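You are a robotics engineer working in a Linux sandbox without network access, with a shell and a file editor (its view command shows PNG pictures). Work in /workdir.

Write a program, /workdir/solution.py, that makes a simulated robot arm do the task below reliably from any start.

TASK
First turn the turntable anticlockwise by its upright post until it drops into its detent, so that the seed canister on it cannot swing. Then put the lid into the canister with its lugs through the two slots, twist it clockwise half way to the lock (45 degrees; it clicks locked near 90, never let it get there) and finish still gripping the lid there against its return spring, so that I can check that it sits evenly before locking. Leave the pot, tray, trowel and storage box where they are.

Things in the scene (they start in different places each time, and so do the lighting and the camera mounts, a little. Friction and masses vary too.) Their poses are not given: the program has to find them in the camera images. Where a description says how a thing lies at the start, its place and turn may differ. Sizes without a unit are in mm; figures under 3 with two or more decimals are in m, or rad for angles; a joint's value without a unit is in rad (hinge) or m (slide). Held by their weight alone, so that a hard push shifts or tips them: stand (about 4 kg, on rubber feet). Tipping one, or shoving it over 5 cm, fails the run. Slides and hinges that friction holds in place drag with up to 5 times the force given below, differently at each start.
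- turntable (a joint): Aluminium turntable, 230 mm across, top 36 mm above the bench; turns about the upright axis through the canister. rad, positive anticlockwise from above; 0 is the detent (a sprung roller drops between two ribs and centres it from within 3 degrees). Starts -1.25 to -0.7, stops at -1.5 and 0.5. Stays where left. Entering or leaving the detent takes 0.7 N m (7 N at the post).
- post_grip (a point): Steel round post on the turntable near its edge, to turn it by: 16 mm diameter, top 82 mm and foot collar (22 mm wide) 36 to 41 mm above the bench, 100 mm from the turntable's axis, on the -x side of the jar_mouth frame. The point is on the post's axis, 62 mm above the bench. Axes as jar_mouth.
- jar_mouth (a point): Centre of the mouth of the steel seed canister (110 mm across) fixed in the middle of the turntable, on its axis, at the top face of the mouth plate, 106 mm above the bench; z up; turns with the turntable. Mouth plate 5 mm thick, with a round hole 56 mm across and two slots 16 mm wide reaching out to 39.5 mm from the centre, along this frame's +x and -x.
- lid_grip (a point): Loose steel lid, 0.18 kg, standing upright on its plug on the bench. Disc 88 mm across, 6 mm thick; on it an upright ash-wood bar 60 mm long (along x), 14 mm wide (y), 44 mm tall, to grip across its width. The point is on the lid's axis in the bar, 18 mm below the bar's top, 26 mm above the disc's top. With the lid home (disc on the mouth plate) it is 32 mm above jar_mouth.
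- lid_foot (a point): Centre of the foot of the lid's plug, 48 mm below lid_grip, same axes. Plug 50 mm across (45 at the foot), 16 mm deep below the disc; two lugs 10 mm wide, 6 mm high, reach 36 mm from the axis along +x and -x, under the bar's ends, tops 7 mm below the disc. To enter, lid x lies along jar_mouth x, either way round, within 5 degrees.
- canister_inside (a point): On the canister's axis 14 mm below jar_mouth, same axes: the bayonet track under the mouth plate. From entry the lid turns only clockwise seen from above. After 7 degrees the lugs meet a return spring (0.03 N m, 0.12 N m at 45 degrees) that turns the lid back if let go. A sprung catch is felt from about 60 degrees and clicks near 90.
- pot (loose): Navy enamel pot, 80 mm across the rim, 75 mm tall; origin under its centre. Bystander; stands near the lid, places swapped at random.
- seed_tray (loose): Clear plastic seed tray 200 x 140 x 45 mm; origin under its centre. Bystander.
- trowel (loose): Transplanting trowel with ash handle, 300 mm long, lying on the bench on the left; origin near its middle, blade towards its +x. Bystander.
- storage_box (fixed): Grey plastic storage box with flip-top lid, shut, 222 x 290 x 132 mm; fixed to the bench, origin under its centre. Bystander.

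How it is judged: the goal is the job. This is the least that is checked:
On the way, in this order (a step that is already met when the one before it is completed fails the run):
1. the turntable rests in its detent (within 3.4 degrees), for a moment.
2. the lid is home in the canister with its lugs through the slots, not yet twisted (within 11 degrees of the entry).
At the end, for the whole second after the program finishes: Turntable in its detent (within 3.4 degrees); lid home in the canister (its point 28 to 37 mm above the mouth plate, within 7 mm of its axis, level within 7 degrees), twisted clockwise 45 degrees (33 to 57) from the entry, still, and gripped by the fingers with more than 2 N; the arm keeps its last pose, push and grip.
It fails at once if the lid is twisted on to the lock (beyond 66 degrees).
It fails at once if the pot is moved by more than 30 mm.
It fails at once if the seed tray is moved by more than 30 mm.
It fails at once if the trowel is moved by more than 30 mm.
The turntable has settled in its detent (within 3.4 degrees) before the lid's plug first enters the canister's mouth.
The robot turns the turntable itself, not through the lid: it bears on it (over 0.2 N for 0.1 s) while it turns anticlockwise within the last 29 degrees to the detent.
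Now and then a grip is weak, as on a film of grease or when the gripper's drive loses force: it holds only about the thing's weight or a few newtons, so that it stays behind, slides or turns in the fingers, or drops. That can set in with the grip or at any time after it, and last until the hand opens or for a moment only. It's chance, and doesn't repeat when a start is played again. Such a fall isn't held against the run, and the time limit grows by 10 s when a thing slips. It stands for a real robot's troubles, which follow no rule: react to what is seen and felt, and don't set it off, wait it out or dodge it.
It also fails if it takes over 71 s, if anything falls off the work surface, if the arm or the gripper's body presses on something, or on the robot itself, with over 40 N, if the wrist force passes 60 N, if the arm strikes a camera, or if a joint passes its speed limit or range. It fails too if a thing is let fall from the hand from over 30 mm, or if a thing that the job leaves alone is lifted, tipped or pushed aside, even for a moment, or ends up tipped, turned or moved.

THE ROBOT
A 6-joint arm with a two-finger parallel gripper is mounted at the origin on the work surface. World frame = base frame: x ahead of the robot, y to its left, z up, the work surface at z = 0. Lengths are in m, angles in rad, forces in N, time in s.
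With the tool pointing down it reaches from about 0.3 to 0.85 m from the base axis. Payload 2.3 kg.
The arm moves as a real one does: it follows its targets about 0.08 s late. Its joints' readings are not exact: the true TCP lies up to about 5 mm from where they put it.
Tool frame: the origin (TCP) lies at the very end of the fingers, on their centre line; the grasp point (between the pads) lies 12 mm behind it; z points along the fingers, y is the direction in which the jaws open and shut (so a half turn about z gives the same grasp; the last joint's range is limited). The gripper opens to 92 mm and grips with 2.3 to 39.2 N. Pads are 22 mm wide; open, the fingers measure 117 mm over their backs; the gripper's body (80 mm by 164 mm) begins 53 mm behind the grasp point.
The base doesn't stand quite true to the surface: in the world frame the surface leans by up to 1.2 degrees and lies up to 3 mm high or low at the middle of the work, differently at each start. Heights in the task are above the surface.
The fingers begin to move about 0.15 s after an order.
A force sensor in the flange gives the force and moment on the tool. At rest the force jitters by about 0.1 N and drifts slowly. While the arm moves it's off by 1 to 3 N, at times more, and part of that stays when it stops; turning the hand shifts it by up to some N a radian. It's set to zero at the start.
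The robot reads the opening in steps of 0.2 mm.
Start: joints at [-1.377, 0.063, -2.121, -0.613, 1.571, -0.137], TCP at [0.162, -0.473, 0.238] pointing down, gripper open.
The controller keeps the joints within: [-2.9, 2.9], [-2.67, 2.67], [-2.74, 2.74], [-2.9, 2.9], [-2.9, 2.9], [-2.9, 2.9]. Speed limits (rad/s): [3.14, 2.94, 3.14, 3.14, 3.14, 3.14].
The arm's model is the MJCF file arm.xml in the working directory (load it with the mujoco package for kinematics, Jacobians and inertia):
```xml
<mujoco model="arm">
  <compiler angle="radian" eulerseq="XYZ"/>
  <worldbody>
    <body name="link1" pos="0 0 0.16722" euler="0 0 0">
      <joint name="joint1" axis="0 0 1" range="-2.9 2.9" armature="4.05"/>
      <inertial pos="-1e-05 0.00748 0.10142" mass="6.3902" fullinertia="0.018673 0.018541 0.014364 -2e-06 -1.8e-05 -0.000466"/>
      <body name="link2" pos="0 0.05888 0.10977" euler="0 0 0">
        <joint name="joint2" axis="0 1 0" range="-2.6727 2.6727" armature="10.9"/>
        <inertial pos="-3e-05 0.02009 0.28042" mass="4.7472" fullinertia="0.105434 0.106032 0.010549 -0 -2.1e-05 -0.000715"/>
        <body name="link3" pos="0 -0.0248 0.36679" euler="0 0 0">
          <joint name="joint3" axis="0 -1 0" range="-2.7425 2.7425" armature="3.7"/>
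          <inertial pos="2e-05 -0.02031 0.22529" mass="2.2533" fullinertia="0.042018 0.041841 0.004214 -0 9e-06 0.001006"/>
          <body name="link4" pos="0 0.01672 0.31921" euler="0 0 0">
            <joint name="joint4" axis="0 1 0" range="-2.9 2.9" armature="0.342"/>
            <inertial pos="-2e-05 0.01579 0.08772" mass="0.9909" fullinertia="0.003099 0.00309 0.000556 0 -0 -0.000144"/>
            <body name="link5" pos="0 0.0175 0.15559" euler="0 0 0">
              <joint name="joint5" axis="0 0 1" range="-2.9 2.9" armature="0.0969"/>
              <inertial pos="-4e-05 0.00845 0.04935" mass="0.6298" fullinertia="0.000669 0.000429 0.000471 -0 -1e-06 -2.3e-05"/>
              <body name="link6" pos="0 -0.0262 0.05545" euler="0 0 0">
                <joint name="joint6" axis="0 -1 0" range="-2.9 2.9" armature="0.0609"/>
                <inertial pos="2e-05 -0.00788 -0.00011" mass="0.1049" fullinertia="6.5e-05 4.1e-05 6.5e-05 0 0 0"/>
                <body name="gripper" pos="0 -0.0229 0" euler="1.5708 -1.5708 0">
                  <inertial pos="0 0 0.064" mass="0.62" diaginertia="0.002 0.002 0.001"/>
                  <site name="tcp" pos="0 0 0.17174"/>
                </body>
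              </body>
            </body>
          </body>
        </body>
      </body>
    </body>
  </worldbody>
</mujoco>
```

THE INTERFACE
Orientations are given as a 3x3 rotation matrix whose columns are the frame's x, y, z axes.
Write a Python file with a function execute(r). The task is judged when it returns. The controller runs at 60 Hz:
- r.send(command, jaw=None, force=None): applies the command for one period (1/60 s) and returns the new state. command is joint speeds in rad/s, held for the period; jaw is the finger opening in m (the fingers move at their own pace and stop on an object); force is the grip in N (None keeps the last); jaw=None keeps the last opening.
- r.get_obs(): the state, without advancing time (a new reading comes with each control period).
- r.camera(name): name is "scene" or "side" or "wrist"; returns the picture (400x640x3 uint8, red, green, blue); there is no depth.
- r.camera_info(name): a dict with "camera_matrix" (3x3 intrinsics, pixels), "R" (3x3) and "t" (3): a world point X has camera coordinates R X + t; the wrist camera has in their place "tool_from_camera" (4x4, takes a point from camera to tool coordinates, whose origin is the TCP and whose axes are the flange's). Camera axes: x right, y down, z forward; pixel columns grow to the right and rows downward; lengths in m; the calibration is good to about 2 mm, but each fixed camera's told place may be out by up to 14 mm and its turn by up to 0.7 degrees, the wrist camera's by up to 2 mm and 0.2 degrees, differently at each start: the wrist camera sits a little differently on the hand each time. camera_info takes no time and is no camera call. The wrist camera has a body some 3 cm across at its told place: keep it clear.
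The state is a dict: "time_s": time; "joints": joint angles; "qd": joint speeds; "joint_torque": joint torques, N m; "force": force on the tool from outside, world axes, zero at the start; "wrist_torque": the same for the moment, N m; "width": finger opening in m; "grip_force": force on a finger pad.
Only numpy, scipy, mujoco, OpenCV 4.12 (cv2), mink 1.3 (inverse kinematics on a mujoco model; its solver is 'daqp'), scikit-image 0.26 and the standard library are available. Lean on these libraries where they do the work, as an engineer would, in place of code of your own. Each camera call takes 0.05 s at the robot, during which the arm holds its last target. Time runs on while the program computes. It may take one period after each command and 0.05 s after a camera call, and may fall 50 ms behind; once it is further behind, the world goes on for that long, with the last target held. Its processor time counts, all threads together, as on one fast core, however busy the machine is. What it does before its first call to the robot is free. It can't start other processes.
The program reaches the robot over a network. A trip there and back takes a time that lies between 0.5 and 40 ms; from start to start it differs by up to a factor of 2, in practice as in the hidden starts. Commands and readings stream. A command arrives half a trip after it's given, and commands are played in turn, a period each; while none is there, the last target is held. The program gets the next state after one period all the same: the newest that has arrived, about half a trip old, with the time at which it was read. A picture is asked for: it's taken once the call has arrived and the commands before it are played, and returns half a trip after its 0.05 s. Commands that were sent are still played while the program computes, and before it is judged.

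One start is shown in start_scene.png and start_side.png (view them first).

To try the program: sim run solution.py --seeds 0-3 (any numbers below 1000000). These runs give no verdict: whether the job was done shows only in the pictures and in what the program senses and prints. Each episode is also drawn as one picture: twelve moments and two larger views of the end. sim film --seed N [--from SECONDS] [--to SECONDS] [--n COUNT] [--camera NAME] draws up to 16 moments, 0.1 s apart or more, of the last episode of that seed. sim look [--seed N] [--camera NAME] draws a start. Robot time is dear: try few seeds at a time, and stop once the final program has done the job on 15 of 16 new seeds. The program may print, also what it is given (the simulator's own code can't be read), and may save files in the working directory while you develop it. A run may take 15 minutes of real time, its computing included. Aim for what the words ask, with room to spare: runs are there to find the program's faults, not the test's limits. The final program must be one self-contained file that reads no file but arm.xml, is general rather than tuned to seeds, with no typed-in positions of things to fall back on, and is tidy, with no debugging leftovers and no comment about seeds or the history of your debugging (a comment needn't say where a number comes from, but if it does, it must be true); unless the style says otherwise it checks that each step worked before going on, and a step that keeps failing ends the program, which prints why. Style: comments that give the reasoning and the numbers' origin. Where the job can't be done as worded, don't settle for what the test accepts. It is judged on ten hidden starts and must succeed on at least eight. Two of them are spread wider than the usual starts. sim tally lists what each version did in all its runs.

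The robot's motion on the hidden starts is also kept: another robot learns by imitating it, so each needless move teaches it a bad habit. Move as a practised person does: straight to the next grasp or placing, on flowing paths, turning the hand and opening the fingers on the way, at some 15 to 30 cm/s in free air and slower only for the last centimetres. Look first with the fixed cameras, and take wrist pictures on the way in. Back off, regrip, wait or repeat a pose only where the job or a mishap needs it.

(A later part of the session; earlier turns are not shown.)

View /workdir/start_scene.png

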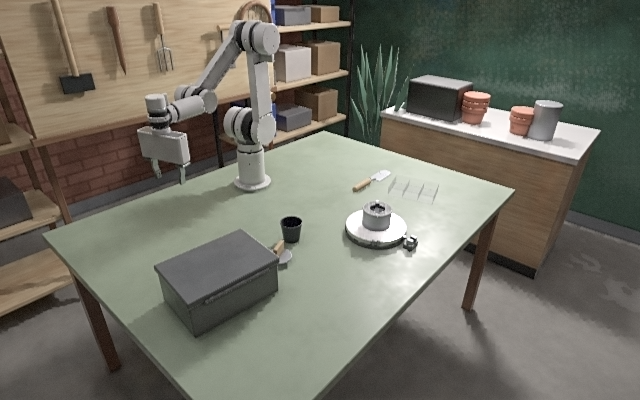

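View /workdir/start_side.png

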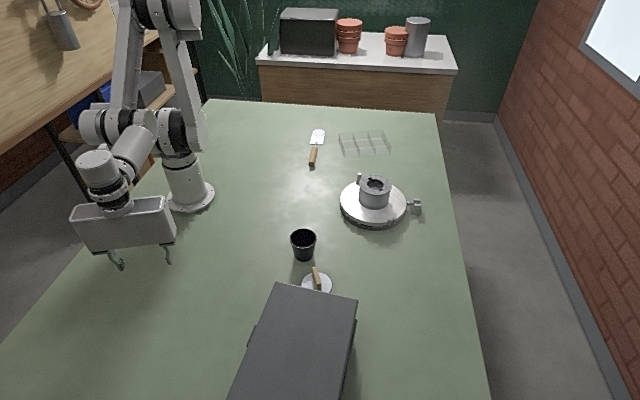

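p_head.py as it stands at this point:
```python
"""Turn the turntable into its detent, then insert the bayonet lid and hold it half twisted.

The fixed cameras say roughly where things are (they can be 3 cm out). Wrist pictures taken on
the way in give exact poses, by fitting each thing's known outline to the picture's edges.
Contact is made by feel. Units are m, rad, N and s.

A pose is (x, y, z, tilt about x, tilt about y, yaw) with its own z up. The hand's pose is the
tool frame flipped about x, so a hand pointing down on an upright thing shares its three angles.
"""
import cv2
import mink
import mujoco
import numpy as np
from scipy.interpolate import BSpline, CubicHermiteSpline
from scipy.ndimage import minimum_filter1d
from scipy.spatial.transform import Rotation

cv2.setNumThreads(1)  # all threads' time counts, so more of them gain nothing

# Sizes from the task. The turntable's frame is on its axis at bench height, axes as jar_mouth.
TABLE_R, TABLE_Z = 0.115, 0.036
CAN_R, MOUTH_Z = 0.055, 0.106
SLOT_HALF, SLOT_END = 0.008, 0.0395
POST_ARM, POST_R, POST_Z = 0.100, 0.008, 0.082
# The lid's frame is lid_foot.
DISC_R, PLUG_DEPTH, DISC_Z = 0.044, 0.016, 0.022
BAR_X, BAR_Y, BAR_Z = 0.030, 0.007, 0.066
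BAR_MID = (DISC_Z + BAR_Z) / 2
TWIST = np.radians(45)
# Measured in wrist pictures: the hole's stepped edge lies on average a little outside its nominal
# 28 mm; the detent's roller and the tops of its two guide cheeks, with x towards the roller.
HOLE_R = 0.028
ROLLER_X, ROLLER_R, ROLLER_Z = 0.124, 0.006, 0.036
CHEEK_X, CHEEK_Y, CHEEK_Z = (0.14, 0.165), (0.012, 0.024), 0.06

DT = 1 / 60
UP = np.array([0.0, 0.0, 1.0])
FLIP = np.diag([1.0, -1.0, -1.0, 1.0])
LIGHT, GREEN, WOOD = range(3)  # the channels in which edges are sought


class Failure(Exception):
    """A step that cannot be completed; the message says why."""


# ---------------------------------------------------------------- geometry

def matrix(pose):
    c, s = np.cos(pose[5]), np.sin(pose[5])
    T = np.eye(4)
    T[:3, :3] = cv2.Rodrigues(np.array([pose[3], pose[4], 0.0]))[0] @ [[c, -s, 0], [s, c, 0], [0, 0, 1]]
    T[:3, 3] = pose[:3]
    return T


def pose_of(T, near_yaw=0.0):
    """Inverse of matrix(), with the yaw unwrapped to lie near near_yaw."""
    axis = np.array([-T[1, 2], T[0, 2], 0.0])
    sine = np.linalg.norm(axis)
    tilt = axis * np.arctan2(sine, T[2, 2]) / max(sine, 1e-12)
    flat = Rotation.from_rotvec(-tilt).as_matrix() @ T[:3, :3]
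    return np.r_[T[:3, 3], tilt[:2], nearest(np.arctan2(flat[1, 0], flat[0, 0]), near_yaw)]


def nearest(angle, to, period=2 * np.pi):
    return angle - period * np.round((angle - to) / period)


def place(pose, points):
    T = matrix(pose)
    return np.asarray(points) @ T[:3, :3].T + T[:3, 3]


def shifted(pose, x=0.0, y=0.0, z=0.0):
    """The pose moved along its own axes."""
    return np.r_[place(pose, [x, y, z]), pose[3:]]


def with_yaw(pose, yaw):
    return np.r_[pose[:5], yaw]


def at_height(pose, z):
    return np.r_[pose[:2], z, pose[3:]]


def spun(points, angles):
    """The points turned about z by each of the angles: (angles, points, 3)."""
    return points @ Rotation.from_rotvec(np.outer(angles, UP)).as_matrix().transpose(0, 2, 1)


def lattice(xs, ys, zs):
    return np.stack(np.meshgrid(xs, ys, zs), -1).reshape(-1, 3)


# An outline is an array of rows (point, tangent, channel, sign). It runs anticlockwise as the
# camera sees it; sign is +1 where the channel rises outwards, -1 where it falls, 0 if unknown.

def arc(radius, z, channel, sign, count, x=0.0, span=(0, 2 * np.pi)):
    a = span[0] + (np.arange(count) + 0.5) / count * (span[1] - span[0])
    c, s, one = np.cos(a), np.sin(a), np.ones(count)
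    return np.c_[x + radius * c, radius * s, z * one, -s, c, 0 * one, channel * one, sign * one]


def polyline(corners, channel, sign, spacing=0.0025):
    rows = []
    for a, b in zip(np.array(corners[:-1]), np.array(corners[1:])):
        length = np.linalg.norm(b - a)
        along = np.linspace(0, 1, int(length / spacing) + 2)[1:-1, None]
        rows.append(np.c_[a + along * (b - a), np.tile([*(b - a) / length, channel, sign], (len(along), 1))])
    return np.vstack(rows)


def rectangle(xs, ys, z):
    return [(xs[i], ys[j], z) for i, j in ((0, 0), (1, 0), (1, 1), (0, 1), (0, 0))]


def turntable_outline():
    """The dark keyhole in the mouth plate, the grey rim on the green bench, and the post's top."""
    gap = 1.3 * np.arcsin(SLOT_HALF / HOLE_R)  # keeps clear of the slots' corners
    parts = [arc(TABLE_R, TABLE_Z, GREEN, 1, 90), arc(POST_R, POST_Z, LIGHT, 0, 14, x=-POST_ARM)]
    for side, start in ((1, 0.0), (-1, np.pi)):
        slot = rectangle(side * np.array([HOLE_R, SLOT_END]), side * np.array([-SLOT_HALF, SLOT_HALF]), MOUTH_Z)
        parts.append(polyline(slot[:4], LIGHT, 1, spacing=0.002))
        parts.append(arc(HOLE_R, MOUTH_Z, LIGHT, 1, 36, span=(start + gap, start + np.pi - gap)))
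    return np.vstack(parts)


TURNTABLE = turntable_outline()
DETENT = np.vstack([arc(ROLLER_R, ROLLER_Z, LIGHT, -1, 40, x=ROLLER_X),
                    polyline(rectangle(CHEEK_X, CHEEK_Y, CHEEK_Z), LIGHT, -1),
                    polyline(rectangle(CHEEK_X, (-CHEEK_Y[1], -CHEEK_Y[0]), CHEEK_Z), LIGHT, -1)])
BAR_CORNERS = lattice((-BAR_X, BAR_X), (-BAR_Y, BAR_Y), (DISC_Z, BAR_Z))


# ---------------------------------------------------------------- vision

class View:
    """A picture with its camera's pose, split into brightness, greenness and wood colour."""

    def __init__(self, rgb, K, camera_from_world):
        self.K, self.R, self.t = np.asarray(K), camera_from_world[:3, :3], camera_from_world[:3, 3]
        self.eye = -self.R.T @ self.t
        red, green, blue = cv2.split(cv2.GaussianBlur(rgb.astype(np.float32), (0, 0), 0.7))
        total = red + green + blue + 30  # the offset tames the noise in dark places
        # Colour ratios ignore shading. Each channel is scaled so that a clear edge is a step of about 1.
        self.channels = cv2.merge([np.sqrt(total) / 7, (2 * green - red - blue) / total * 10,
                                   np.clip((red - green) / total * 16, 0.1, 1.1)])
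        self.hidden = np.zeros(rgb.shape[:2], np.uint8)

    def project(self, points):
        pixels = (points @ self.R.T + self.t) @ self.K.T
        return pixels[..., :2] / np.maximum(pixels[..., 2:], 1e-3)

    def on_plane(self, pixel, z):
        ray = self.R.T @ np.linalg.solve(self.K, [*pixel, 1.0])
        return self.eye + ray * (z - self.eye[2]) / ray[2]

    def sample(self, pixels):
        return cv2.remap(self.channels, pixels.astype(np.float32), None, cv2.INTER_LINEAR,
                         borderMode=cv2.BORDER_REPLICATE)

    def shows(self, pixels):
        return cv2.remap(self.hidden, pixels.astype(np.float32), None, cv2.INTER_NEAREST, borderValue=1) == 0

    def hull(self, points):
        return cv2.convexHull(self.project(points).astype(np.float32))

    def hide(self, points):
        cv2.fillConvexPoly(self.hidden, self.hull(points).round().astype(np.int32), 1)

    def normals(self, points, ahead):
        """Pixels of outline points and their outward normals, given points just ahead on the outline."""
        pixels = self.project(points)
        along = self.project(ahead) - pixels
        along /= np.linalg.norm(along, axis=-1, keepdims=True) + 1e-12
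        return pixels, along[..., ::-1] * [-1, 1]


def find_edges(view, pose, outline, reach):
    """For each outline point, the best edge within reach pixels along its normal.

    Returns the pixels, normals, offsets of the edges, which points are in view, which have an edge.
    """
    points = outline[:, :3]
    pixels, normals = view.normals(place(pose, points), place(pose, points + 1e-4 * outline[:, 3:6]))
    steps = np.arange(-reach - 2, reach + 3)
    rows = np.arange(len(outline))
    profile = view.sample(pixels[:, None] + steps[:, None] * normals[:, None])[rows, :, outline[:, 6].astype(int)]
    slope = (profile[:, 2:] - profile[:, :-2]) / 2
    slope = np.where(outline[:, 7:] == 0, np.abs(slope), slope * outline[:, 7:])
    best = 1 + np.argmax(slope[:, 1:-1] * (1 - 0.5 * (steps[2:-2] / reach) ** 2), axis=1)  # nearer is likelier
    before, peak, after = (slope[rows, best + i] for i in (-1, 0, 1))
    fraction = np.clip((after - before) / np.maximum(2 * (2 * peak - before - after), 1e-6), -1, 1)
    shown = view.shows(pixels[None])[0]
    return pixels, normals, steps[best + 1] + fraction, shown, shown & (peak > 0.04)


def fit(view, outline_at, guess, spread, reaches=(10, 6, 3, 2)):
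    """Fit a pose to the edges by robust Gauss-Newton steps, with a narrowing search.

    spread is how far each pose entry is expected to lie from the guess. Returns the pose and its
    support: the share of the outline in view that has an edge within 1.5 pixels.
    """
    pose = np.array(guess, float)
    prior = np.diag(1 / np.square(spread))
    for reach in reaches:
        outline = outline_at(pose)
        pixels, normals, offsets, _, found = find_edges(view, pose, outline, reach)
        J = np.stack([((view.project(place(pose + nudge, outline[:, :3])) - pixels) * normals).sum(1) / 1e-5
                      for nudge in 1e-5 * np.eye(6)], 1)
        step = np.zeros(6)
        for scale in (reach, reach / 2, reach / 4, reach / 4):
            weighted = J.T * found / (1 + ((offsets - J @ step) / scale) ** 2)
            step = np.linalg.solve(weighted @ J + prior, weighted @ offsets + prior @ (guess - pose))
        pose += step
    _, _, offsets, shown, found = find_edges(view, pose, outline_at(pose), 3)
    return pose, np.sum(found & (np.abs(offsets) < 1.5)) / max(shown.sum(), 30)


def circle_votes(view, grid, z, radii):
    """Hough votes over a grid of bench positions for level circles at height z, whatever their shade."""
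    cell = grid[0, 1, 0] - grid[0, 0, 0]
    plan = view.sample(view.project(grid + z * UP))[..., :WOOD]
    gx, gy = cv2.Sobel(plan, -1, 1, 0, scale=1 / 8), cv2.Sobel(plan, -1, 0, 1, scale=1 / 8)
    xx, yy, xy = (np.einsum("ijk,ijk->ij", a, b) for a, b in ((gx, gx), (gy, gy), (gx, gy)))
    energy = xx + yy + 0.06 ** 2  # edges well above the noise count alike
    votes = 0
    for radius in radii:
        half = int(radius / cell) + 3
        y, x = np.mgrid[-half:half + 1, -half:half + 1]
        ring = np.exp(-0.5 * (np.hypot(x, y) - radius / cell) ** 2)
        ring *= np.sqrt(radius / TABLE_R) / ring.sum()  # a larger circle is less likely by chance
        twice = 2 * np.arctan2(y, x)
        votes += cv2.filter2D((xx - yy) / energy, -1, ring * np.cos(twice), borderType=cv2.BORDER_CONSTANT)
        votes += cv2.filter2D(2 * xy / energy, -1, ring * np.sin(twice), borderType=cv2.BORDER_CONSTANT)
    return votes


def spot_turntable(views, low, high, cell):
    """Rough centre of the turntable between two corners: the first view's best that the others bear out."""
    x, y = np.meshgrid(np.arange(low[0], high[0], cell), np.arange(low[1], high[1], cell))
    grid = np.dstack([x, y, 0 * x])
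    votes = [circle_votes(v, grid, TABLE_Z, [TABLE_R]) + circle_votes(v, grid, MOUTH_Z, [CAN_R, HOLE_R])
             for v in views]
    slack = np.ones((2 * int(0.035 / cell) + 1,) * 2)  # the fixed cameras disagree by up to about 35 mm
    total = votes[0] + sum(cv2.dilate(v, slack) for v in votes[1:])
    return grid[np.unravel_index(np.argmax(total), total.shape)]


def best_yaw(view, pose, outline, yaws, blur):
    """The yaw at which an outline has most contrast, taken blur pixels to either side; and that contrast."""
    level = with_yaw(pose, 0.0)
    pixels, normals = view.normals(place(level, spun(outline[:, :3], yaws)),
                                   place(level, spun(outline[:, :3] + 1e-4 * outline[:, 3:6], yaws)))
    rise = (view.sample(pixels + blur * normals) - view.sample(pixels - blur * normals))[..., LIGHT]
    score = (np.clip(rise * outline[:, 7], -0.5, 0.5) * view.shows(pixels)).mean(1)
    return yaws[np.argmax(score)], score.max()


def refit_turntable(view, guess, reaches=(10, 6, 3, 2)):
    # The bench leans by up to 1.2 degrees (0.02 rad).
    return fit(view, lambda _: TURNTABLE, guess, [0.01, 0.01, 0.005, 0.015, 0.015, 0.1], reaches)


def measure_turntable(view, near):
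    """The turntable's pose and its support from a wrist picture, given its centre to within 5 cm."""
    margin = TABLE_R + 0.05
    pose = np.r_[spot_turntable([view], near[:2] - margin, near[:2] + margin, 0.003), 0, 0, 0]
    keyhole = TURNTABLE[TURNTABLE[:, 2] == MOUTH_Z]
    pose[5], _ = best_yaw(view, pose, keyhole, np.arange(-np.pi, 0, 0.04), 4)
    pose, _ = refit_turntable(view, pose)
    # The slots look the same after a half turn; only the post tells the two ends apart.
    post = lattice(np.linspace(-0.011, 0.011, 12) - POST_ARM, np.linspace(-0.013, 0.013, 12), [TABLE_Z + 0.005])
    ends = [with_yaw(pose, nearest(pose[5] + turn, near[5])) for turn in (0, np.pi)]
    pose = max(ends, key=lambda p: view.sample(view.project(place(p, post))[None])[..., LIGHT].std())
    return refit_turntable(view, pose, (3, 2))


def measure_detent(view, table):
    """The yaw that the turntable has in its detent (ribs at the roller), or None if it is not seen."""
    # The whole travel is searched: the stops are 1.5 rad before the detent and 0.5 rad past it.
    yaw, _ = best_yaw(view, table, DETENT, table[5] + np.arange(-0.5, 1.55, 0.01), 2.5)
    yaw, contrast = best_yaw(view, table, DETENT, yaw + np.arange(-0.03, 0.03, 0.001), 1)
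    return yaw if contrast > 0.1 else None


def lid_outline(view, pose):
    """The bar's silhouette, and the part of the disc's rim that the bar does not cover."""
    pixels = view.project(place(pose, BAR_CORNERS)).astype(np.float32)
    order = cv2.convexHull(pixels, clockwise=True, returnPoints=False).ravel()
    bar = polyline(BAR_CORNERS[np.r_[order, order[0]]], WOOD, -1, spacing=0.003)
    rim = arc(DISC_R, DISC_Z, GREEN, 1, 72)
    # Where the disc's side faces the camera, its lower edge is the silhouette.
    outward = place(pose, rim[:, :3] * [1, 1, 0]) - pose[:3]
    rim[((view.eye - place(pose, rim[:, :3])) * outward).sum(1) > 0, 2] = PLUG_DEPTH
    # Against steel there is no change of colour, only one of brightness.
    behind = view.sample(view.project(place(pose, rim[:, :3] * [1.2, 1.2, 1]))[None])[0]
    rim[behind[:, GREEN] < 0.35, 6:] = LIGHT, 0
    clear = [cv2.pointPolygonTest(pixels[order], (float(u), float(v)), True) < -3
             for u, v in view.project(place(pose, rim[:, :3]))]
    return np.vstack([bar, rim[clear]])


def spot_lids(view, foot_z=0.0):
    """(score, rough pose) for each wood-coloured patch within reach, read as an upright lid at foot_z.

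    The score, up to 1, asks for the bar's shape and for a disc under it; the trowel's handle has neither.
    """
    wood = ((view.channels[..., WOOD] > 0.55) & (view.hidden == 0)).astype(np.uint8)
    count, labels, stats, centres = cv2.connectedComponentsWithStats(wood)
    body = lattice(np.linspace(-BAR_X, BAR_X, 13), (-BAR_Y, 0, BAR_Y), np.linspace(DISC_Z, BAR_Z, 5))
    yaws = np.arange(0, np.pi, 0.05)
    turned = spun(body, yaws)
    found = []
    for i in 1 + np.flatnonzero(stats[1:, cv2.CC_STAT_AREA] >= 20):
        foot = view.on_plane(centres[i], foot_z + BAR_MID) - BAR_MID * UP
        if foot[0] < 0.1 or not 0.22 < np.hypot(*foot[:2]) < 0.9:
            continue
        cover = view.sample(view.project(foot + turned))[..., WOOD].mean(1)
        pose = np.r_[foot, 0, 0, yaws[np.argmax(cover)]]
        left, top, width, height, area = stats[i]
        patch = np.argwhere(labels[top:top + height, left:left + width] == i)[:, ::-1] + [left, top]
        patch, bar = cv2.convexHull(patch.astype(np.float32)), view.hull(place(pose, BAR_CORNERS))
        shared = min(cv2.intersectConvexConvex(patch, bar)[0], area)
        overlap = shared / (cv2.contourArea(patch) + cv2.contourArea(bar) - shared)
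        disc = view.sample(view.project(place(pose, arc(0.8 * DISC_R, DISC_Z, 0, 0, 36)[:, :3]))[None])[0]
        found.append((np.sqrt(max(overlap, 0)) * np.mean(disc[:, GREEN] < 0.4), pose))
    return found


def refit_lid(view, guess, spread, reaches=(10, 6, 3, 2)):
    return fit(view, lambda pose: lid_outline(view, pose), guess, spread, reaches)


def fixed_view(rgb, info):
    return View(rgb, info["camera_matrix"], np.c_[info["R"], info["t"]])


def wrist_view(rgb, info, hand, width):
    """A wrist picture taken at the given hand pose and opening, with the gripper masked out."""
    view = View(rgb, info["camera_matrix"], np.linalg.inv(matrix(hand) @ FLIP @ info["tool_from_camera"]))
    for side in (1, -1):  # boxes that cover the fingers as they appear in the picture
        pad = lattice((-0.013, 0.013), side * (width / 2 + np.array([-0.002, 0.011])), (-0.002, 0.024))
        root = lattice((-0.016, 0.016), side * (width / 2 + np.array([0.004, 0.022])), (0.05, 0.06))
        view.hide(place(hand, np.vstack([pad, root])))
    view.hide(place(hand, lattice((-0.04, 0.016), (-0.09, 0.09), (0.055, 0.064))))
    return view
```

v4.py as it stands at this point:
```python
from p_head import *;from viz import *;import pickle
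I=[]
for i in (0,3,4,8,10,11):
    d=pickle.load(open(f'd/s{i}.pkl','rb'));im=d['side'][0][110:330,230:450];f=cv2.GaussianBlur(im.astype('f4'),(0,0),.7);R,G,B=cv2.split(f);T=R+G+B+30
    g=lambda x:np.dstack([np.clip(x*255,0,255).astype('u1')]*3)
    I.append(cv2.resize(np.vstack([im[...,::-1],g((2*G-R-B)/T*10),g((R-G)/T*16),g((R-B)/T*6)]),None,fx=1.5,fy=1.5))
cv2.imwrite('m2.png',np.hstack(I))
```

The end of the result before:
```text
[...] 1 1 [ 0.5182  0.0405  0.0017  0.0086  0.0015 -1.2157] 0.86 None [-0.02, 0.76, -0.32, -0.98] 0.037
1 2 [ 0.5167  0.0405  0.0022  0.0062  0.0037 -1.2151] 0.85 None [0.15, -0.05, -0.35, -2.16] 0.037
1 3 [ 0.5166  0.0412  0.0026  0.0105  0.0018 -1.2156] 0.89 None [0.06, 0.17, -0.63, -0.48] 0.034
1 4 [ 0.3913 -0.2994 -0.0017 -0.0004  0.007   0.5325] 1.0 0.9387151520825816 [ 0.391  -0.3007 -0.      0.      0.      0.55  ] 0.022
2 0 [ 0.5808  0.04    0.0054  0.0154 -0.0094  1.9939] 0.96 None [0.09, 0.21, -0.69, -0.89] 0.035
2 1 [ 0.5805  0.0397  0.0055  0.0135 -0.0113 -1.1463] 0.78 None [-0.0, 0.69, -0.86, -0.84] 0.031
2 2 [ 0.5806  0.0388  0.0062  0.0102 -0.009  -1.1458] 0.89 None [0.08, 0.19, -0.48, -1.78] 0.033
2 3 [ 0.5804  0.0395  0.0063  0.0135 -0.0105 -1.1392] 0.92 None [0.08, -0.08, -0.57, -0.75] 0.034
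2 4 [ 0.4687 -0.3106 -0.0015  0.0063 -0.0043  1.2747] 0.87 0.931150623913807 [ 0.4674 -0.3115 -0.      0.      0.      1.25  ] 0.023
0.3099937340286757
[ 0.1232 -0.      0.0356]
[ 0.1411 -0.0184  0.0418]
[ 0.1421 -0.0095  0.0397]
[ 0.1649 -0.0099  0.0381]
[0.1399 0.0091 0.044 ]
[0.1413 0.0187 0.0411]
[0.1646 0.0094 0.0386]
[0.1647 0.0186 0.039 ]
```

```bash
cd /workdir; python3 - <<'E'
s=open('p_head.py').read()
def rep(a,b):
    global s
    assert a in s,a
    s=s.replace(a,b)
def cut(a,b,new):
    global s
    i=s.index(a);j=s.index(b,i);s=s[:i]+new+s[j:]
rep('HOLE_R = 0.028','HOLE_R = 0.0284')
rep('0.124, 0.006, 0.036','0.1235, 0.006, 0.036')
rep('(0.14, 0.165), (0.012, 0.024), 0.06','(0.141, 0.165), (0.0094, 0.0186), 0.040')
rep('''        self.channels = cv2.merge([np.sqrt(total) / 7, (2 * green - red - blue) / total * 10,
                                   np.clip((red - green) / total * 16, 0.1, 1.1)])''','''        # The wood channel's weights make it about zero on the green bench as well as on grey metal.
        self.channels = cv2.merge([np.sqrt(total) / 7, (2 * green - red - blue) / total * 10,
                                   (2 * red - green - blue) / total * 5])''')
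cut('def spot_turntable','def best_yaw','''def spot_turntable(views, low, high, cell):
    """Rough centre of the turntable between two corners: the mean of the views' peaks where they agree."""
    x, y = np.meshgrid(np.arange(low[0], high[0], cell), np.arange(low[1], high[1], cell))
    grid = np.dstack([x, y, 0 * x])
    votes = [circle_votes(v, grid, TABLE_Z, [TABLE_R]) + circle_votes(v, grid, MOUTH_Z, [CAN_R, HOLE_R])
             for v in views]
    slack = int(0.025 / cell)  # about a fixed camera's error on the bench
    agreed = sum(cv2.dilate(v, np.ones((2 * slack + 1,) * 2)) for v in votes)
    points = grid.reshape(-1, 3)
    near = np.abs(grid - points[np.argmax(agreed)]).max(2) < (slack + 0.5) * cell
    return np.mean([points[np.argmax(v * near)] for v in votes], 0)


''')
cut('def refit_turntable','def lid_outline','''def sharp_outline(view, pose):
    """The turntable's outline, less where the 5 mm plate shows over 1 mm of wall, which doubles the edge."""
    sight = np.linalg.solve(matrix(pose), np.r_[view.eye, 1])[:3] - TURNTABLE[:, :3]
    wall = 0.005 * (sight[:, 1] * TURNTABLE[:, 3] - sight[:, 0] * TURNTABLE[:, 4]) / sight[:, 2]
    return TURNTABLE[(TURNTABLE[:, 2] < MOUTH_Z) | (wall < 0.001)]


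def refit_turntable(view, guess):
    spread = [0.01, 0.01, 0.005, 0.015, 0.015, 0.1]  # the bench leans by up to 0.02 rad
    return fit(view, lambda pose: sharp_outline(view, pose), guess, spread)


def measure_turntable(view, near):
    """The turntable's pose and its support from a wrist picture, given its centre to within 5 cm.

    The slots look the same after a half turn: the yaw is the one nearer to that given.
    """
    margin = TABLE_R + 0.05
    pose = np.r_[spot_turntable([view], near[:2] - margin, near[:2] + margin, 0.003), 0, 0, 0]
    keyhole = TURNTABLE[TURNTABLE[:, 2] == MOUTH_Z]
    pose[5], _ = best_yaw(view, pose, keyhole, near[5] + np.arange(-np.pi / 2, np.pi / 2, 0.04), 4)
    return refit_turntable(view, pose)


def measure_detent(view, table):
    """The yaw that the turntable has in its detent (ribs at the roller), or None if that is not seen."""
    # The roller lies anticlockwise of the ribs, by no more than the 1.5 rad that the stop allows.
    yaw, _ = best_yaw(view, table, DETENT, table[5] + np.arange(0.2, 1.55, 0.01), 2.5)
    yaw, contrast = best_yaw(view, table, DETENT, yaw + np.arange(-0.03, 0.03, 0.001), 1)
    return yaw if contrast > 0.08 else None


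''')
cut('def spot_lids','def fixed_view','''def refit_lid(view, guess, spread, reaches=(10, 6, 3, 2)):
    return fit(view, lambda pose: lid_outline(view, pose), guess, spread, reaches)


def wood_patches(view):
    """The pixels of each wood-coloured patch, cut at 40 % of its own peak since glare washes colours out."""
    wood = view.channels[..., WOOD]
    _, labels, stats, _ = cv2.connectedComponentsWithStats(((wood > 0.25) & (view.hidden == 0)).astype(np.uint8))
    for i in 1 + np.flatnonzero(stats[1:, cv2.CC_STAT_AREA] >= 25):
        left, top, width, height, _ = stats[i]
        pixels = np.argwhere(labels[top:top + height, left:left + width] == i)[:, ::-1] + [left, top]
        colour = wood[pixels[:, 1], pixels[:, 0]]
        yield pixels[colour > 0.4 * np.percentile(colour, 90)].astype(np.float32)


def spot_lids(view, heights=(0.0,)):
    """(score, rough pose) of each wood patch within reach, read as an upright lid at each height; best first.

    The score, up to 1, asks for the bar's shape and for a disc under it; the trowel's handle has neither.
    """
    yaws = np.arange(0, np.pi, 0.08)
    corners = spun(BAR_CORNERS, yaws)
    rings = np.stack([arc(share * DISC_R, DISC_Z, 0, 0, 36)[:, :3] for share in (0.8, 1.25)])
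    found = []
    for patch in wood_patches(view):
        shape = cv2.convexHull(patch)
        for z in heights:
            foot = view.on_plane(patch.mean(0), z + BAR_MID) - BAR_MID * UP
            if foot[0] < 0.1 or not 0.22 < np.hypot(*foot[:2]) < 0.9:
                continue
            overlaps = []
            for pixels in view.project(foot + corners).astype(np.float32):
                bar = cv2.convexHull(pixels)
                shared = min(cv2.intersectConvexConvex(shape, bar)[0], len(patch))
                overlaps.append(shared / (cv2.contourArea(shape) + cv2.contourArea(bar) - shared))
            inside, outside = view.sample(view.project(foot + rings))
            disc = np.mean((inside[:, GREEN] < 0.4) * (1 + (outside[:, GREEN] > inside[:, GREEN] + 0.15)) / 2)
            found.append((max(overlaps) * disc, np.r_[foot, 0, 0, yaws[np.argmax(overlaps)]]))
    return sorted(found, key=lambda lid: -lid[0])


def rough_lid(views):
    """The lid's rough pose from the fixed cameras, or None if neither shows it."""
    lids = [lid for view in views for lid in spot_lids(view)]
    groups = [[b for b in lids if np.linalg.norm(a[1][:2] - b[1][:2]) < 0.06] for a in lids]
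    group = max(groups, key=lambda g: sum(score for score, _ in g), default=[])
    scores, poses = np.array([lid[0] for lid in group]), [lid[1] for lid in group]
    if scores.sum() < 0.25:
        return None
    # A view in which the box hides part of the bar scores low and counts for little.
    return with_yaw(np.average(poses, 0, scores ** 3), poses[np.argmax(scores)][5])


''')
open('p_head.py','w').write(s)
E
cat > p_tail.py <<'E'


# ---------------------------------------------------------------- motion

def curve(*poses):
    """A smooth path from the first pose to the last that rounds off the corners at the others."""
    degree = min(2, len(poses) - 1)
    knots = np.r_[[0] * degree, np.linspace(0, 1, len(poses) - degree + 1), [1] * degree]
    return BSpline(knots, np.array(poses), degree)(np.linspace(0, 1, 300))


def timed(path, speed, first, last, slow):
    """One pose per period along a path, from speed first to speed last, within ACCELERATION.

    slow is (length, speed) for the last stretch.
    """
    steps = np.diff(path, axis=0) * [1, 1, 1, 0.12, 0.12, 0.12]  # so 0.25 m/s allows about 2 rad/s
    ds = np.linalg.norm(steps, axis=1) + 1e-9
    s = np.r_[0, np.cumsum(ds)]
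    bend = np.linalg.norm(np.diff(steps / ds[:, None], axis=0), axis=1) / ds[1:]
    v = np.r_[first, minimum_filter1d(np.minimum(speed, np.sqrt(ACCELERATION / (bend + 1e-9))), 15), last]
    v = np.where(s[-1] - s < slow[0], np.minimum(v, slow[1]), v)
    room = 2 * ACCELERATION * s  # v^2 can change by this much along the way, forwards and backwards
    v2 = np.minimum.accumulate(v ** 2 - room) + room
    v = np.sqrt(np.maximum(np.minimum.accumulate((v2 + room)[::-1])[::-1] - room, 0))
    t = np.r_[0, np.cumsum(2 * ds / (v[1:] + v[:-1]))]
    covered = CubicHermiteSpline(t, s, v)(np.linspace(0, t[-1], int(t[-1] / DT) + 2)[1:])
    return np.stack([np.interp(covered, s, column) for column in path.T], 1)


class Arm:
    """Cartesian control of the hand. pose is the commanded pose, state the newest reading."""

    def __init__(self, robot):
        model = mujoco.MjModel.from_xml_path("arm.xml")
        self.target, self.reading = mink.Configuration(model), mink.Configuration(model)
        self.task = mink.FrameTask("tcp", "site", position_cost=1.0, orientation_cost=0.3)
        self.limits = [mink.ConfigurationLimit(model, min_distance_from_limits=0.03),
                       mink.VelocityLimit(model, {f"joint{i}": 2.4 for i in range(1, 7)})]  # about 80 %
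        self.robot = robot
        self.state = robot.get_obs()
        self.target.update(np.array(self.state["joints"]))
        self.pose = np.zeros(6)
        self.pose = self.measured()
        self.velocity = np.zeros(6)
        self.jaw, self.squeeze = JAW_OPEN, POST_SQUEEZE

    def measured(self, joints=None):
        self.reading.update(np.array(self.state["joints"] if joints is None else joints))
        return pose_of(self.reading.get_transform_frame_to_world("tcp", "site").as_matrix() @ FLIP, self.pose[5])

    def step(self, pose):
        self.task.set_target(mink.SE3.from_matrix(matrix(pose) @ FLIP))
        speeds = mink.solve_ik(self.target, [self.task], DT, "daqp", damping=1e-6, limits=self.limits)
        self.target.integrate_inplace(speeds, DT)
        self.velocity, self.pose = (pose - self.pose) / DT, pose
        self.state = self.robot.send(speeds, jaw=self.jaw, force=self.squeeze)

    def along(self, path, speed=CRUISE, last=0.0, slow=(0.0, 0.0)):
        """Follow a path from the present speed, yielding after each period so that the caller can watch."""
        for pose in timed(path, speed, np.linalg.norm(self.velocity[:3]), last, slow):
            self.step(pose)
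            yield

    def move(self, *poses, **pace):
        for _ in self.along(curve(self.pose, *poses), **pace):
            pass

    def brake(self):
        velocity = self.velocity
        for share in np.linspace(1, 0, int(np.linalg.norm(velocity[:3]) / (2 * ACCELERATION * DT)) + 2)[1:]:
            self.step(self.pose + share * velocity * DT)

    def hold(self, seconds, until=lambda: False):
        for _ in range(round(seconds / DT)):
            self.step(self.pose)
            if until():
                return True
        return False

    def grasp(self, via, pose, width, squeeze):
        """Move on to a thing and close on it; True if the fingers stop firmly at about its width."""
        self.squeeze = squeeze
        for _ in self.along(curve(self.pose, *via, pose), slow=(0.02, 0.08)):
            if np.linalg.norm((self.pose - pose)[:3]) < 0.004:  # the fingers start 0.15 s after the order
                self.jaw = 0.0
        firm = self.hold(1.0, lambda: self.state["grip_force"] > 0.7 * squeeze
                         and self.state["width"] < width + 0.002)
        return firm and self.state["width"] > width - 0.004

    def release(self):
        """Open the fingers, waiting only until they are 3 mm clear on each side."""
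        self.brake()
        clear = min(max(self.state["width"], 2 * POST_R) + 0.006, JAW_OPEN - 0.002)
        self.jaw = JAW_OPEN
        self.hold(1.0, lambda: self.state["width"] > clear)

    def look(self):
        """A wrist picture and the hand's pose when it was taken, 0.05 s before the reading that follows it."""
        before = self.robot.get_obs()
        rgb = self.robot.camera("wrist")
        after = self.state = self.robot.get_obs()
        times = [min(before["time_s"], after["time_s"] - 0.05), after["time_s"]]
        joints = CubicHermiteSpline(times, [before["joints"], after["joints"]], [before["qd"], after["qd"]])
        hand = self.measured(joints(times[1] - 0.05))
        return wrist_view(rgb, self.robot.camera_info("wrist"), hand, after["width"]), hand

    def overview(self):
        return [fixed_view(self.robot.camera(name), self.robot.camera_info(name)) for name in ("side", "scene")]


# ---------------------------------------------------------------- the job

class Job:
    def __init__(self, robot):
        self.arm = Arm(robot)
        self.table = None   # the turntable's pose
        self.detent = None  # its yaw in the detent
        self.held = None    # the lid's frame in the hand's
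        self.bar_width = None  # the opening read when the fingers closed on the bar
        self.rest_force = None  # the force reading just before the lid touches

    def say(self, text):
        print(f"{self.arm.state['time_s']:5.1f} s  {text}")

    def run(self):
        views = self.arm.overview()
        centre = spot_turntable(views, (0.15, -0.6), (0.95, 0.6), 0.006)  # all of the bench within reach
        lid = rough_lid(views)
        self.find_turntable(centre)
        self.turn_to_detent()
        lid = self.approach_lid(lid)
        for _ in range(TRIES + 1):
            try:
                self.grip_lid(lid)
                if not self.is_home(lid):
                    self.carry_lid()
                    self.insert_lid()
                self.twist_lid()
                return
            except Slip as slip:
                self.say(f"{slip}: taking hold again")
                lid = self.recover_lid()
        raise Failure("the lid keeps slipping from the fingers")

    # ---- turntable

    def find_turntable(self, centre):
        """Look from over the canister, where the rim, the mouth and the roller are all in the picture."""
        # The post starts about 1 rad short of its place in the detent, which is on the robot's side.
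        rough = np.r_[centre, 0, 0, -1.0]
        for height in (0.21, 0.26, 0.31):  # from higher up the camera takes in more
            self.arm.move(shifted(rough, x=-0.015, z=height), last=LOOK_SPEED)
            view, _ = self.arm.look()
            self.table, support = measure_turntable(view, rough)
            self.detent = measure_detent(view, self.table)
            if support > GOOD_FIT and self.detent is not None:
                self.say(f"turntable is {np.degrees(self.detent - self.table[5]):.0f} degrees from its detent")
                return
        raise Failure("cannot make out the turntable and its detent")

    def turn_to_detent(self):
        arm = self.arm

        def on_post(yaw):
            # The jaws close along the post's path, so a pad pushes it and no friction is needed.
            # With the tips 23 mm down the post, the gripper's body clears the canister by 18 mm.
            return shifted(with_yaw(self.table, yaw), x=-POST_ARM, z=POST_Z - 0.023)

        for _ in range(TRIES):
            grip = on_post(self.table[5])
            arm.grasp([shifted(grip, z=0.06), shifted(grip, z=0.015)], grip, 2 * POST_R, POST_SQUEEZE)
            if abs(arm.state["width"] - 2 * POST_R) < 0.004:
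                rest = arm.state["force"]
                path = np.array([on_post(yaw) for yaw in np.linspace(self.table[5], self.detent, 200)])
                for _ in arm.along(path, speed=0.2, slow=(0.025, 0.05)):  # slowly over the rib
                    if np.linalg.norm(arm.state["force"] - rest) > 22:  # three times what the detent takes
                        break
                arm.hold(0.05)
            arm.release()
            # Let go, the turntable stays where it is or centres itself; the picture tells which.
            view, hand = arm.look()
            table, support = refit_turntable(view, with_yaw(self.table, hand[5]))
            if support < GOOD_FIT or not self.in_detent(table):
                arm.move(shifted(arm.pose, z=0.07), shifted(arm.pose, x=0.03, z=0.1))
                table, support = measure_turntable(arm.look()[0], with_yaw(self.table, self.detent - 0.5))
                if support < GOOD_FIT:
                    raise Failure("lost sight of the turntable")
            self.table = table
            self.say(f"turntable rests {np.degrees(table[5] - self.detent):.1f} degrees from the detent")
            if self.in_detent(table):
                return
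        raise Failure("the turntable does not stay in its detent")

    def in_detent(self, table):
        return abs(table[5] - self.detent) < np.radians(2.5)  # it centres itself from within 3 degrees

    # ---- finding and gripping the lid

    def bench_z(self, pose):
        normal = matrix(self.table)[:3, 2]
        return self.table[2] - normal[:2] @ (pose[:2] - self.table[:2]) / normal[2]

    def home(self, twist=0.0):
        """The lid's pose with its disc on the mouth plate, twisted clockwise from the entry."""
        return shifted(with_yaw(self.table, self.table[5] - twist), z=MOUTH_Z - PLUG_DEPTH)

    def is_home(self, lid):
        # Resting with its lugs on the plate it would be 13 mm higher.
        error = lid - self.home()
        return np.hypot(*error[:2]) < 0.006 and abs(error[2]) < 0.006 and np.hypot(*error[3:5]) < 0.1

    def lid_at(self, hand):
        return pose_of(matrix(hand) @ self.held, hand[5])

    def hand_for(self, lid):
        return pose_of(matrix(lid) @ np.linalg.inv(self.held), lid[5])

    def go_over(self, lid):
        """Rise clear of everything and come in over the lid, just short of it so the fingers don't hide it."""
        arm = self.arm
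        # Of the two ways to grip the bar, the one that needs less turning to reach the slots.
        level = np.r_[lid[:3], 0, 0, nearest(lid[5], self.detent, np.pi)]
        goal = shifted(level, x=-0.02, z=CLEAR_Z)
        rise = []
        if arm.pose[2] < goal[2] - 0.02:
            rise = [at_height(arm.pose, arm.pose[2] + 0.01), at_height(arm.pose, goal[2] + 0.01)]
        arm.move(*rise, at_height(0.8 * goal + 0.2 * arm.pose, goal[2] + 0.1 * np.hypot(*(goal - arm.pose)[:2])),
                 goal, last=LOOK_SPEED)

    def see_lid(self, view, heights, lean):
        """The best supported lid in a wrist picture, or None; lean is how far from upright it may be."""
        spread = [0.02, 0.02, 0.005 + 0.05 * lean, lean, lean, 0.3]
        fits = [refit_lid(view, np.r_[pose[:3], self.table[3:5], pose[5]], spread)
                for score, pose in spot_lids(view, heights)[:len(heights)] if score > 0.1]
        lid, support = max(fits, key=lambda f: f[1], default=(None, 0))
        return lid if support > GOOD_FIT else None

    def approach_lid(self, rough):
        if rough is not None:
            self.go_over(rough)
            lid = self.see_lid(self.arm.look()[0], [self.bench_z(rough)], 0.01)
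            if lid is not None:
                return lid
        return self.search_lid()

    def search_lid(self):
        """Find a lid that is not where it was: with the fixed cameras, else from high above."""
        arm = self.arm
        # It may stand on the bench, on the turntable, in the pot's rim or on the canister.
        heights = self.bench_z(arm.pose) + np.array([0.0, TABLE_Z, 0.06, 0.1])
        for attempt in range(TRIES):
            rough = rough_lid(arm.overview()) if attempt == 0 else None
            if rough is None:
                arm.move(np.r_[arm.pose[:2], 0.35, 0, 0, self.detent])
                rough = next((pose for score, pose in spot_lids(arm.look()[0], heights) if score > 0.1), None)
            if rough is None:
                break
            self.go_over(rough)
            lid = self.see_lid(arm.look()[0], heights, 0.2)
            if lid is not None:
                return lid
        raise Failure("cannot find the lid standing where it can be gripped")

    def recover_lid(self):
        """Let go after a slip and find where the lid has come to rest."""
        arm = self.arm
        arm.release()
        expected = self.lid_at(arm.pose)
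        lid, support = refit_lid(arm.look()[0], expected, [0.005, 0.005, 0.005, 0.03, 0.03, 0.3], (20, 10, 5, 3))
        if support > GOOD_FIT:  # it still stands between the fingers
            return lid
        arm.move(np.r_[arm.pose[:2], max(arm.pose[2] + 0.04, CLEAR_Z), 0, 0, arm.pose[5]])
        lid = self.see_lid(arm.look()[0], self.bench_z(arm.pose) + np.array([0.0, TABLE_Z, 0.06, 0.1]), 0.2)
        return self.search_lid() if lid is None else lid

    def grip_lid(self, lid):
        arm = self.arm
        lid = with_yaw(lid, nearest(lid[5], 0.7 * arm.pose[5] + 0.3 * self.detent, np.pi))
        grip = shifted(lid, z=GRIP_Z)
        self.held = matrix([0, 0, -GRIP_Z, 0, 0, 0])
        above = arm.pose[2] - grip[2] > 0.03
        via = [shifted(grip, z=0.06), shifted(grip, z=0.02)] if above else []
        if not arm.grasp(via, grip, 2 * BAR_Y, LID_SQUEEZE):
            raise Slip("no firm grip on the bar")
        self.bar_width, self.rest_force = arm.state["width"], arm.state["force"]

    def check_held(self):
        if self.arm.state["width"] < BAR_Y * 1.4:  # the fingers have closed well past the bar's width
            raise Slip("the lid left the fingers")

    def grip_is_firm(self):
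        # A bar that turns between the 22 mm pads prises them apart: 1.5 mm is about 4 degrees.
        state = self.arm.state
        return state["grip_force"] > 0.4 * LID_SQUEEZE and abs(state["width"] - self.bar_width) < 0.0015

    # ---- putting it in

    def carry_lid(self):
        """Lift the lid over the pot and bring it to 75 mm short of the mouth, which it doesn't hide there."""
        arm = self.arm
        over = self.hand_for(shifted(self.home(), z=PLUG_DEPTH + 0.03))
        back = (arm.pose - over)[:2]
        distance = np.linalg.norm(back)
        side = matrix(over)[:2, 1]
        aside = back / distance if abs(back @ side) > max(0.7 * distance, 0.03) else -side
        goal = np.r_[over[:2] + 0.075 * aside, over[2:]]
        top = at_height(arm.pose, goal[2] + 0.01)
        path = curve(arm.pose, 0.7 * arm.pose + 0.3 * top, top, np.r_[(0.3 * top + 0.7 * goal)[:3], goal[3:]], goal)
        for _ in arm.along(path, last=LOOK_SPEED):
            self.check_held()

    def measure_held(self, view, hand):
        """Measure how the lid sits in the fingers, and return its pose."""
        expected = self.lid_at(hand)
        lid, support = refit_lid(view, expected, [0.003, 0.003, 0.003, 0.002, 0.002, 0.01])
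        self.say(f"DBG held {support:.2f} {(pose_of(np.linalg.inv(matrix(hand)) @ matrix(lid))).round(4)}")
        if support < 0.75:  # it has slid down the pads or swung between them
            starts = [pose_of(matrix(hand) @ matrix([0, 0, -drop, 0, swing, 0]) @ self.held, hand[5])
                      for drop in (0.0, 0.015) for swing in (-0.25, 0.0, 0.25)]
            fits = [refit_lid(view, start, [0.01, 0.01, 0.01, 0.2, 0.2, 0.1], (24, 12, 6, 3)) for start in starts]
            lid, support = max([(lid, support + 0.05), *fits], key=lambda f: f[1])
        self.check_held()
        if support > GOOD_FIT:
            self.held = np.linalg.inv(matrix(hand)) @ matrix(lid)
        return self.lid_at(hand)

    def sight_mouth(self):
        """Measure lid and mouth in one picture, so that the errors of camera and joints cancel."""
        view, hand = self.arm.look()
        lid = self.measure_held(view, hand)
        view.hide(place(lid, np.vstack([arc(DISC_R + 0.004, PLUG_DEPTH, 0, 0, 24)[:, :3], BAR_CORNERS])))
        table, support = refit_turntable(view, self.table)
        self.say(f"DBG mouth {support:.2f} {(shifted(table,z=MOUTH_Z)-shifted(self.table,z=MOUTH_Z)).round(4)}")
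        if support > GOOD_FIT:
            self.table = table

    def comply(self, top_speed):
        """This period's shift of the hand: down until it presses with PRESS, and away from side loads."""
        force = self.arm.state["force"] - self.rest_force
        side = force[:2] * max(0.0, 1 - 2.5 / (np.hypot(*force[:2]) + 1e-9))  # less than 2.5 N may be drift
        sink = np.clip(GIVE * (PRESS - force[2]), -0.02, top_speed)
        return np.r_[np.clip(GIVE * side, -0.01, 0.01), -sink, 0, 0, 0] * DT

    def insert_lid(self):
        arm = self.arm
        for _ in range(TRIES):
            self.sight_mouth()
            seat = self.hand_for(self.home())
            entry = shifted(seat, z=PLUG_DEPTH + 0.004)
            forces = []
            for _ in arm.along(curve(arm.pose, at_height(entry, arm.pose[2]), shifted(entry, z=0.006), entry),
                               last=0.025, slow=(0.008, 0.03)):
                self.check_held()
                forces.append(arm.state["force"])
            self.rest_force = np.mean(forces[-10:], 0)
            while arm.state["force"][2] - self.rest_force[2] < PRESS and arm.pose[2] > seat[2] - 0.008:
                self.check_held()
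                speed = np.clip(4 * (arm.pose[2] - seat[2]), 0.008, 0.025)  # a soft landing
                arm.step(arm.pose + at_height(self.comply(0), -speed * DT))
            gap = arm.measured()[2] - seat[2]
            self.say(f"lid stopped {1000 * gap:.1f} mm above its seat")
            if gap < 0.005:
                return
            self.carry_lid()
        raise Failure("the lugs do not go through the slots")

    def turn_lid(self, twist):
        """Turn the lid about its own axis to the given twist, pressing lightly; yields each period."""
        arm = self.arm
        lid = self.lid_at(arm.pose)
        yaws = np.linspace(lid[5], nearest(self.home(twist)[5], lid[5], np.pi), 60)
        shift = np.zeros(6)
        for pose in timed(np.array([self.hand_for(with_yaw(lid, yaw)) for yaw in yaws]), 0.09, 0, 0, (0, 0)):
            shift += self.comply(0.003)
            arm.step(pose + shift)
            yield

    def twist_lid(self):
        arm = self.arm
        rest = arm.state["wrist_torque"][2]
        for _ in self.turn_lid(TWIST):
            if not self.grip_is_firm():
                break
            if abs(arm.state["wrist_torque"][2] - rest) > 0.55:  # at 0.7 N m the detent would let go
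                raise Failure("the lid jams instead of turning")
        if not arm.hold(0.3, lambda: not self.grip_is_firm()):
            lid = self.measure_held(*arm.look())
            twist = nearest(self.table[5] - lid[5], TWIST, np.pi)
            self.say(f"lid twisted {np.degrees(twist):.1f} degrees, {1000 * (lid - self.home())[2]:.1f} mm above "
                     f"its seat, spring {arm.state['wrist_torque'][2] - rest:.2f} N m, "
                     f"grip {arm.state['grip_force']:.0f} N")
            arm.hold(2 * DT)
            if self.is_home(lid) and abs(twist - TWIST) < np.radians(6) and self.grip_is_firm():
                return
        for _ in self.turn_lid(0.0):  # ease the spring before letting go
            pass
        raise Slip("the lid did not stay with the hand in the twist")


def execute(r):
    job = Job(r)
    try:
        job.run()
        job.say("done: holding the lid half way to the lock")
    except Failure as failure:
        job.arm.brake()
        job.say(f"stopped: {failure}")
E
python3 - <<'E'
s=open('p_head.py').read()+open('p_tail.py').read()
s=s.replace('''DT = 1 / 60
''','''GRIP_Z = 0.035   # fingertips above the lid's foot: the pads' centre is then within 1 mm of lid_grip
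CLEAR_Z = 0.145  # fingertips at this height pass over the tallest thing, the 132 mm box
JAW_OPEN = 0.042  # 13 mm spare on each side of the post, yet narrow enough to work beside the pot
POST_SQUEEZE = 18.0  # well over the detent's 7 N, while the post can still settle between the pads
LID_SQUEEZE = 32.0   # the spring's 0.12 N m prises the 22 mm pads apart with about 6 N
PRESS = 4.0     # keeps the disc on the plate: the lid's 1.8 N weight and a margin for the sensor's drift
GIVE = 0.0005   # m/s per N in contact; low, because the arm answers about 0.1 s late
CRUISE, ACCELERATION = 0.28, 0.6
LOOK_SPEED = 0.05  # a picture's time is known to about 0.01 s, which is 0.5 mm at this speed
GOOD_FIT = 0.55    # true fits have a support of about 0.7 to 1
TRIES = 3

DT = 1 / 60
''').replace('''the message says why."""
''','''the message says why."""


class Slip(Exception):
    """The grip on the lid has failed and must be taken again."""
''')
open('solution.py','w').write(s)
E
rm p_head.py p_tail.py
cat > wrap.txt <<'E'

_ex=execute
def execute(r):
    import pickle,hashlib
    class P:
        L=[];I=[]
        def send(s,c,jaw=None,force=None):
            o=r.send(c,jaw=jaw,force=force);s.L.append((J[0].arm.pose.copy(),jaw,o));return o
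        def get_obs(s):return r.get_obs()
        def camera_info(s,n):return r.camera_info(n)
        def camera(s,n):
            a=r.get_obs();im=r.camera(n);j=J[0];s.I.append(dict(n=n,im=im,a=a,b=r.get_obs(),info=r.camera_info(n),table=j.table,held=j.held,pose=j.arm.pose.copy()));return im
    J=[];run=Job.run
    def run2(s):J.append(s);run(s)
    Job.run=run2
    p=P()
    try:_ex(p)
    finally:
        h=hashlib.md5(r.camera_info('side')['t'].tobytes()).hexdigest()[:6]
        pickle.dump(dict(L=p.L,I=p.I),open(f'd/r_{h}.pkl','wb'));print('REC',h)
E
cat > go.sh <<'E'
cat solution.py ${2:-/dev/null} wrap.txt > rec.py
sim run rec.py --seeds $1 | tee out.txt | grep -v -e REC -e printed: -e drawn | sed 's/(forces smoothed.*limit)//'
awk '/^seed .*:.*\(/{s=$2+0} /REC/{system("mv d/r_"$2".pkl d/r"s".pkl")}' out.txt; grep drawn out.txt | tail -1
E
cat > v5.py <<'E'
from solution import *
import pickle,time
np.set_printoptions(precision=3,suppress=True,linewidth=170)
for i in range(12):
    d=pickle.load(open(f'd/s{i}.pkl','rb'));t=time.time()
    V=[fixed_view(*d[n]) for n in('side','scene')]
    c=spot_turntable(V,(.15,-.6),(.95,.6),.006);t1=time.time()
    print(i,c[:2],[[(round(float(s),2),*p[[0,1,5]].round(2).tolist()) for s,p in spot_lids(v)[:2]] for v in V],round(t1-t,3),round(time.time()-t1,3),rough_lid(V)[[0,1,5]])
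E
python3 v5.py
```

```text
0 [0.564 0.054] [[(0.76, 0.46, -0.31, 1.44), (0.38, 0.32, 0.28, 0.96)], [(0.75, 0.45, -0.29, 1.52), (0.11, 0.32, 0.32, 0.88)]] 0.077 0.052 [ 0.455 -0.303  1.44 ]
1 [0.489 0.21 ] [[(0.87, 0.62, -0.31, 0.8), (0.07, 0.34, 0.27, 1.2)], [(0.82, 0.63, -0.31, 0.72), (0.2, 0.36, 0.26, 1.12)]] 0.055 0.038 [ 0.621 -0.312  0.8  ]
2 [0.558 0.033] [[(0.66, 0.68, -0.24, 2.96), (0.1, 0.42, 0.29, 1.28)], [(0.8, 0.66, -0.24, 2.72), (0.15, 0.41, 0.3, 1.12)]] 0.054 0.047 [ 0.671 -0.24   2.72 ]
3 [0.609 0.123] [[(0.78, 0.41, -0.21, 2.16), (0.37, 0.44, 0.28, 2.16)], [(0.73, 0.42, -0.22, 2.08), (0.31, 0.46, 0.27, 1.68)]] 0.055 0.045 [ 0.411 -0.215  2.16 ]
4 [0.507 0.159] [[(0.69, 0.48, -0.26, 0.24), (0.3, 0.35, 0.31, 2.0)], [(0.76, 0.46, -0.25, 3.12), (0.43, 0.35, 0.34, 1.52)]] 0.055 0.044 [ 0.465 -0.255  3.12 ]
5 [0.456 0.24 ] [[(0.72, 0.51, -0.36, 2.24), (0.31, 0.27, 0.43, 1.6)], [(0.56, 0.51, -0.37, 2.24), (0.32, 0.4, 0.16, 1.6)]] 0.053 0.055 [ 0.511 -0.363  2.24 ]
6 [0.552 0.114] [[(0.85, 0.58, -0.27, 2.56), (0.1, 0.38, 0.26, 1.44)], [(0.58, 0.56, -0.28, 2.48), (0.29, 0.39, 0.24, 1.2)]] 0.054 0.04 [ 0.573 -0.274  2.56 ]
7 [0.483 0.21 ] [[(0.67, 0.62, -0.3, 0.72), (0.36, 0.33, 0.3, 1.12)], [(0.75, 0.62, -0.29, 0.56), (0.24, 0.35, 0.29, 1.12)]] 0.054 0.05 [ 0.621 -0.297  0.56 ]
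8 [0.54  0.117] [[(0.74, 0.37, -0.29, 2.72), (0.38, 0.39, 0.26, 1.44)], [(0.19, 0.45, 0.27, 1.92), (0.12, 0.37, -0.28, 2.4)]] 0.055 0.057 [ 0.371 -0.286  2.72 ]
9 [0.642 0.018] [[(0.74, 0.59, -0.2, 2.08), (0.08, 0.41, 0.25, 2.08)], [(0.8, 0.59, -0.2, 2.08), (0.48, 0.59, -0.04, 2.8)]] 0.056 0.039 [ 0.586 -0.198  2.08 ]
10 [0.513 0.066] [[(0.6, 0.39, -0.28, 0.8), (0.44, 0.37, 0.33, 1.52)], [(0.51, 0.39, -0.27, 0.0), (0.18, 0.41, 0.31, 1.28)]] 0.052 0.048 [ 0.388 -0.274  0.8  ]
11 [0.63  0.069] [[(0.78, 0.51, -0.19, 0.72), (0.12, 0.39, 0.27, 1.28)], [(0.69, 0.5, -0.22, 0.72), (0.17, 0.41, 0.23, 1.12)]] 0.058 0.055 [ 0.508 -0.202  0.72 ]
```

```bash
cd /workdir; cat > ed.py <<'E'
s=open('solution.py').read()
def rep(a,b):
    global s
    assert s.count(a)==1,(s.count(a),a)
    s=s.replace(a,b);open('solution.py','w').write(s)
def cut(a,b,new):
    global s
    i=s.index(a);j=s.index(b,i);s=s[:i]+new+s[j:];open('solution.py','w').write(s)
E
python3 - <<'E'
from ed import *
rep('def rough_lid(views):','def rough_lid(views, table):')
rep('''    lids = [lid for view in views for lid in spot_lids(view)]
''','''    # Wood colour on the turntable or to its left is likelier a reflection or the trowel: it counts half.
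    lids = [(score / 2 if pose[1] > table[1] - TABLE_R else score, pose)
            for view in views for score, pose in spot_lids(view)]
''')
rep('rough_lid(views)\n','rough_lid(views, centre)\n')
rep('rough_lid(arm.overview())','rough_lid(arm.overview(), self.table)')
E
bash go.sh 0-1
```

```text
seed 0: ran (18.14 s, 0.06 s of it while the program computed)
  peaks : {'wrist_N': 10.18, 'joint_speed': 0.46}
      3.1 s  turntable is 46 degrees from its detent
      6.3 s  turntable rests 0.9 degrees from the detent
     12.4 s  DBG held 0.80 [-0.003   0.0003 -0.0369 -0.     -0.      0.0024]
     12.4 s  DBG mouth 0.95 [ 0.0008  0.0017  0.0011 -0.0058  0.0009 -0.0133]
     15.2 s  lid stopped -3.8 mm above its seat
     16.8 s  DBG held 0.93 [-0.0041 -0.0004 -0.0379  0.0001 -0.0001  0.0057]
     16.8 s  lid twisted 44.8 degrees, -4.7 mm above its seat, spring 0.07 N m, grip 32 N
     16.8 s  done: holding the lid half way to the lock
seed 1: ran (22.43 s)
  peaks : {'wrist_N': 22.76, 'joint_speed': 0.48}
      3.4 s  turntable is 62 degrees from its detent
      7.1 s  turntable rests -24.1 degrees from the detent
      9.8 s  turntable rests -1.9 degrees from the detent
     17.0 s  DBG held 0.81 [-0.0013  0.0021 -0.0367  0.0005  0.0002 -0.0119]
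     17.0 s  DBG mouth 0.90 [-0.0004  0.0014  0.0003 -0.0087 -0.004  -0.0046]
     19.5 s  lid stopped -1.2 mm above its seat
     21.1 s  DBG held 0.89 [-0.0025  0.0018 -0.0372  0.001   0.0004 -0.0141]
     21.1 s  lid twisted 45.1 degrees, -1.8 mm above its seat, spring 0.03 N m, grip 32 N
     21.1 s  done: holding the lid half way to the lock
2 run
seed 1 drawn, picture: /workdir/pics/film_17_1.png
```

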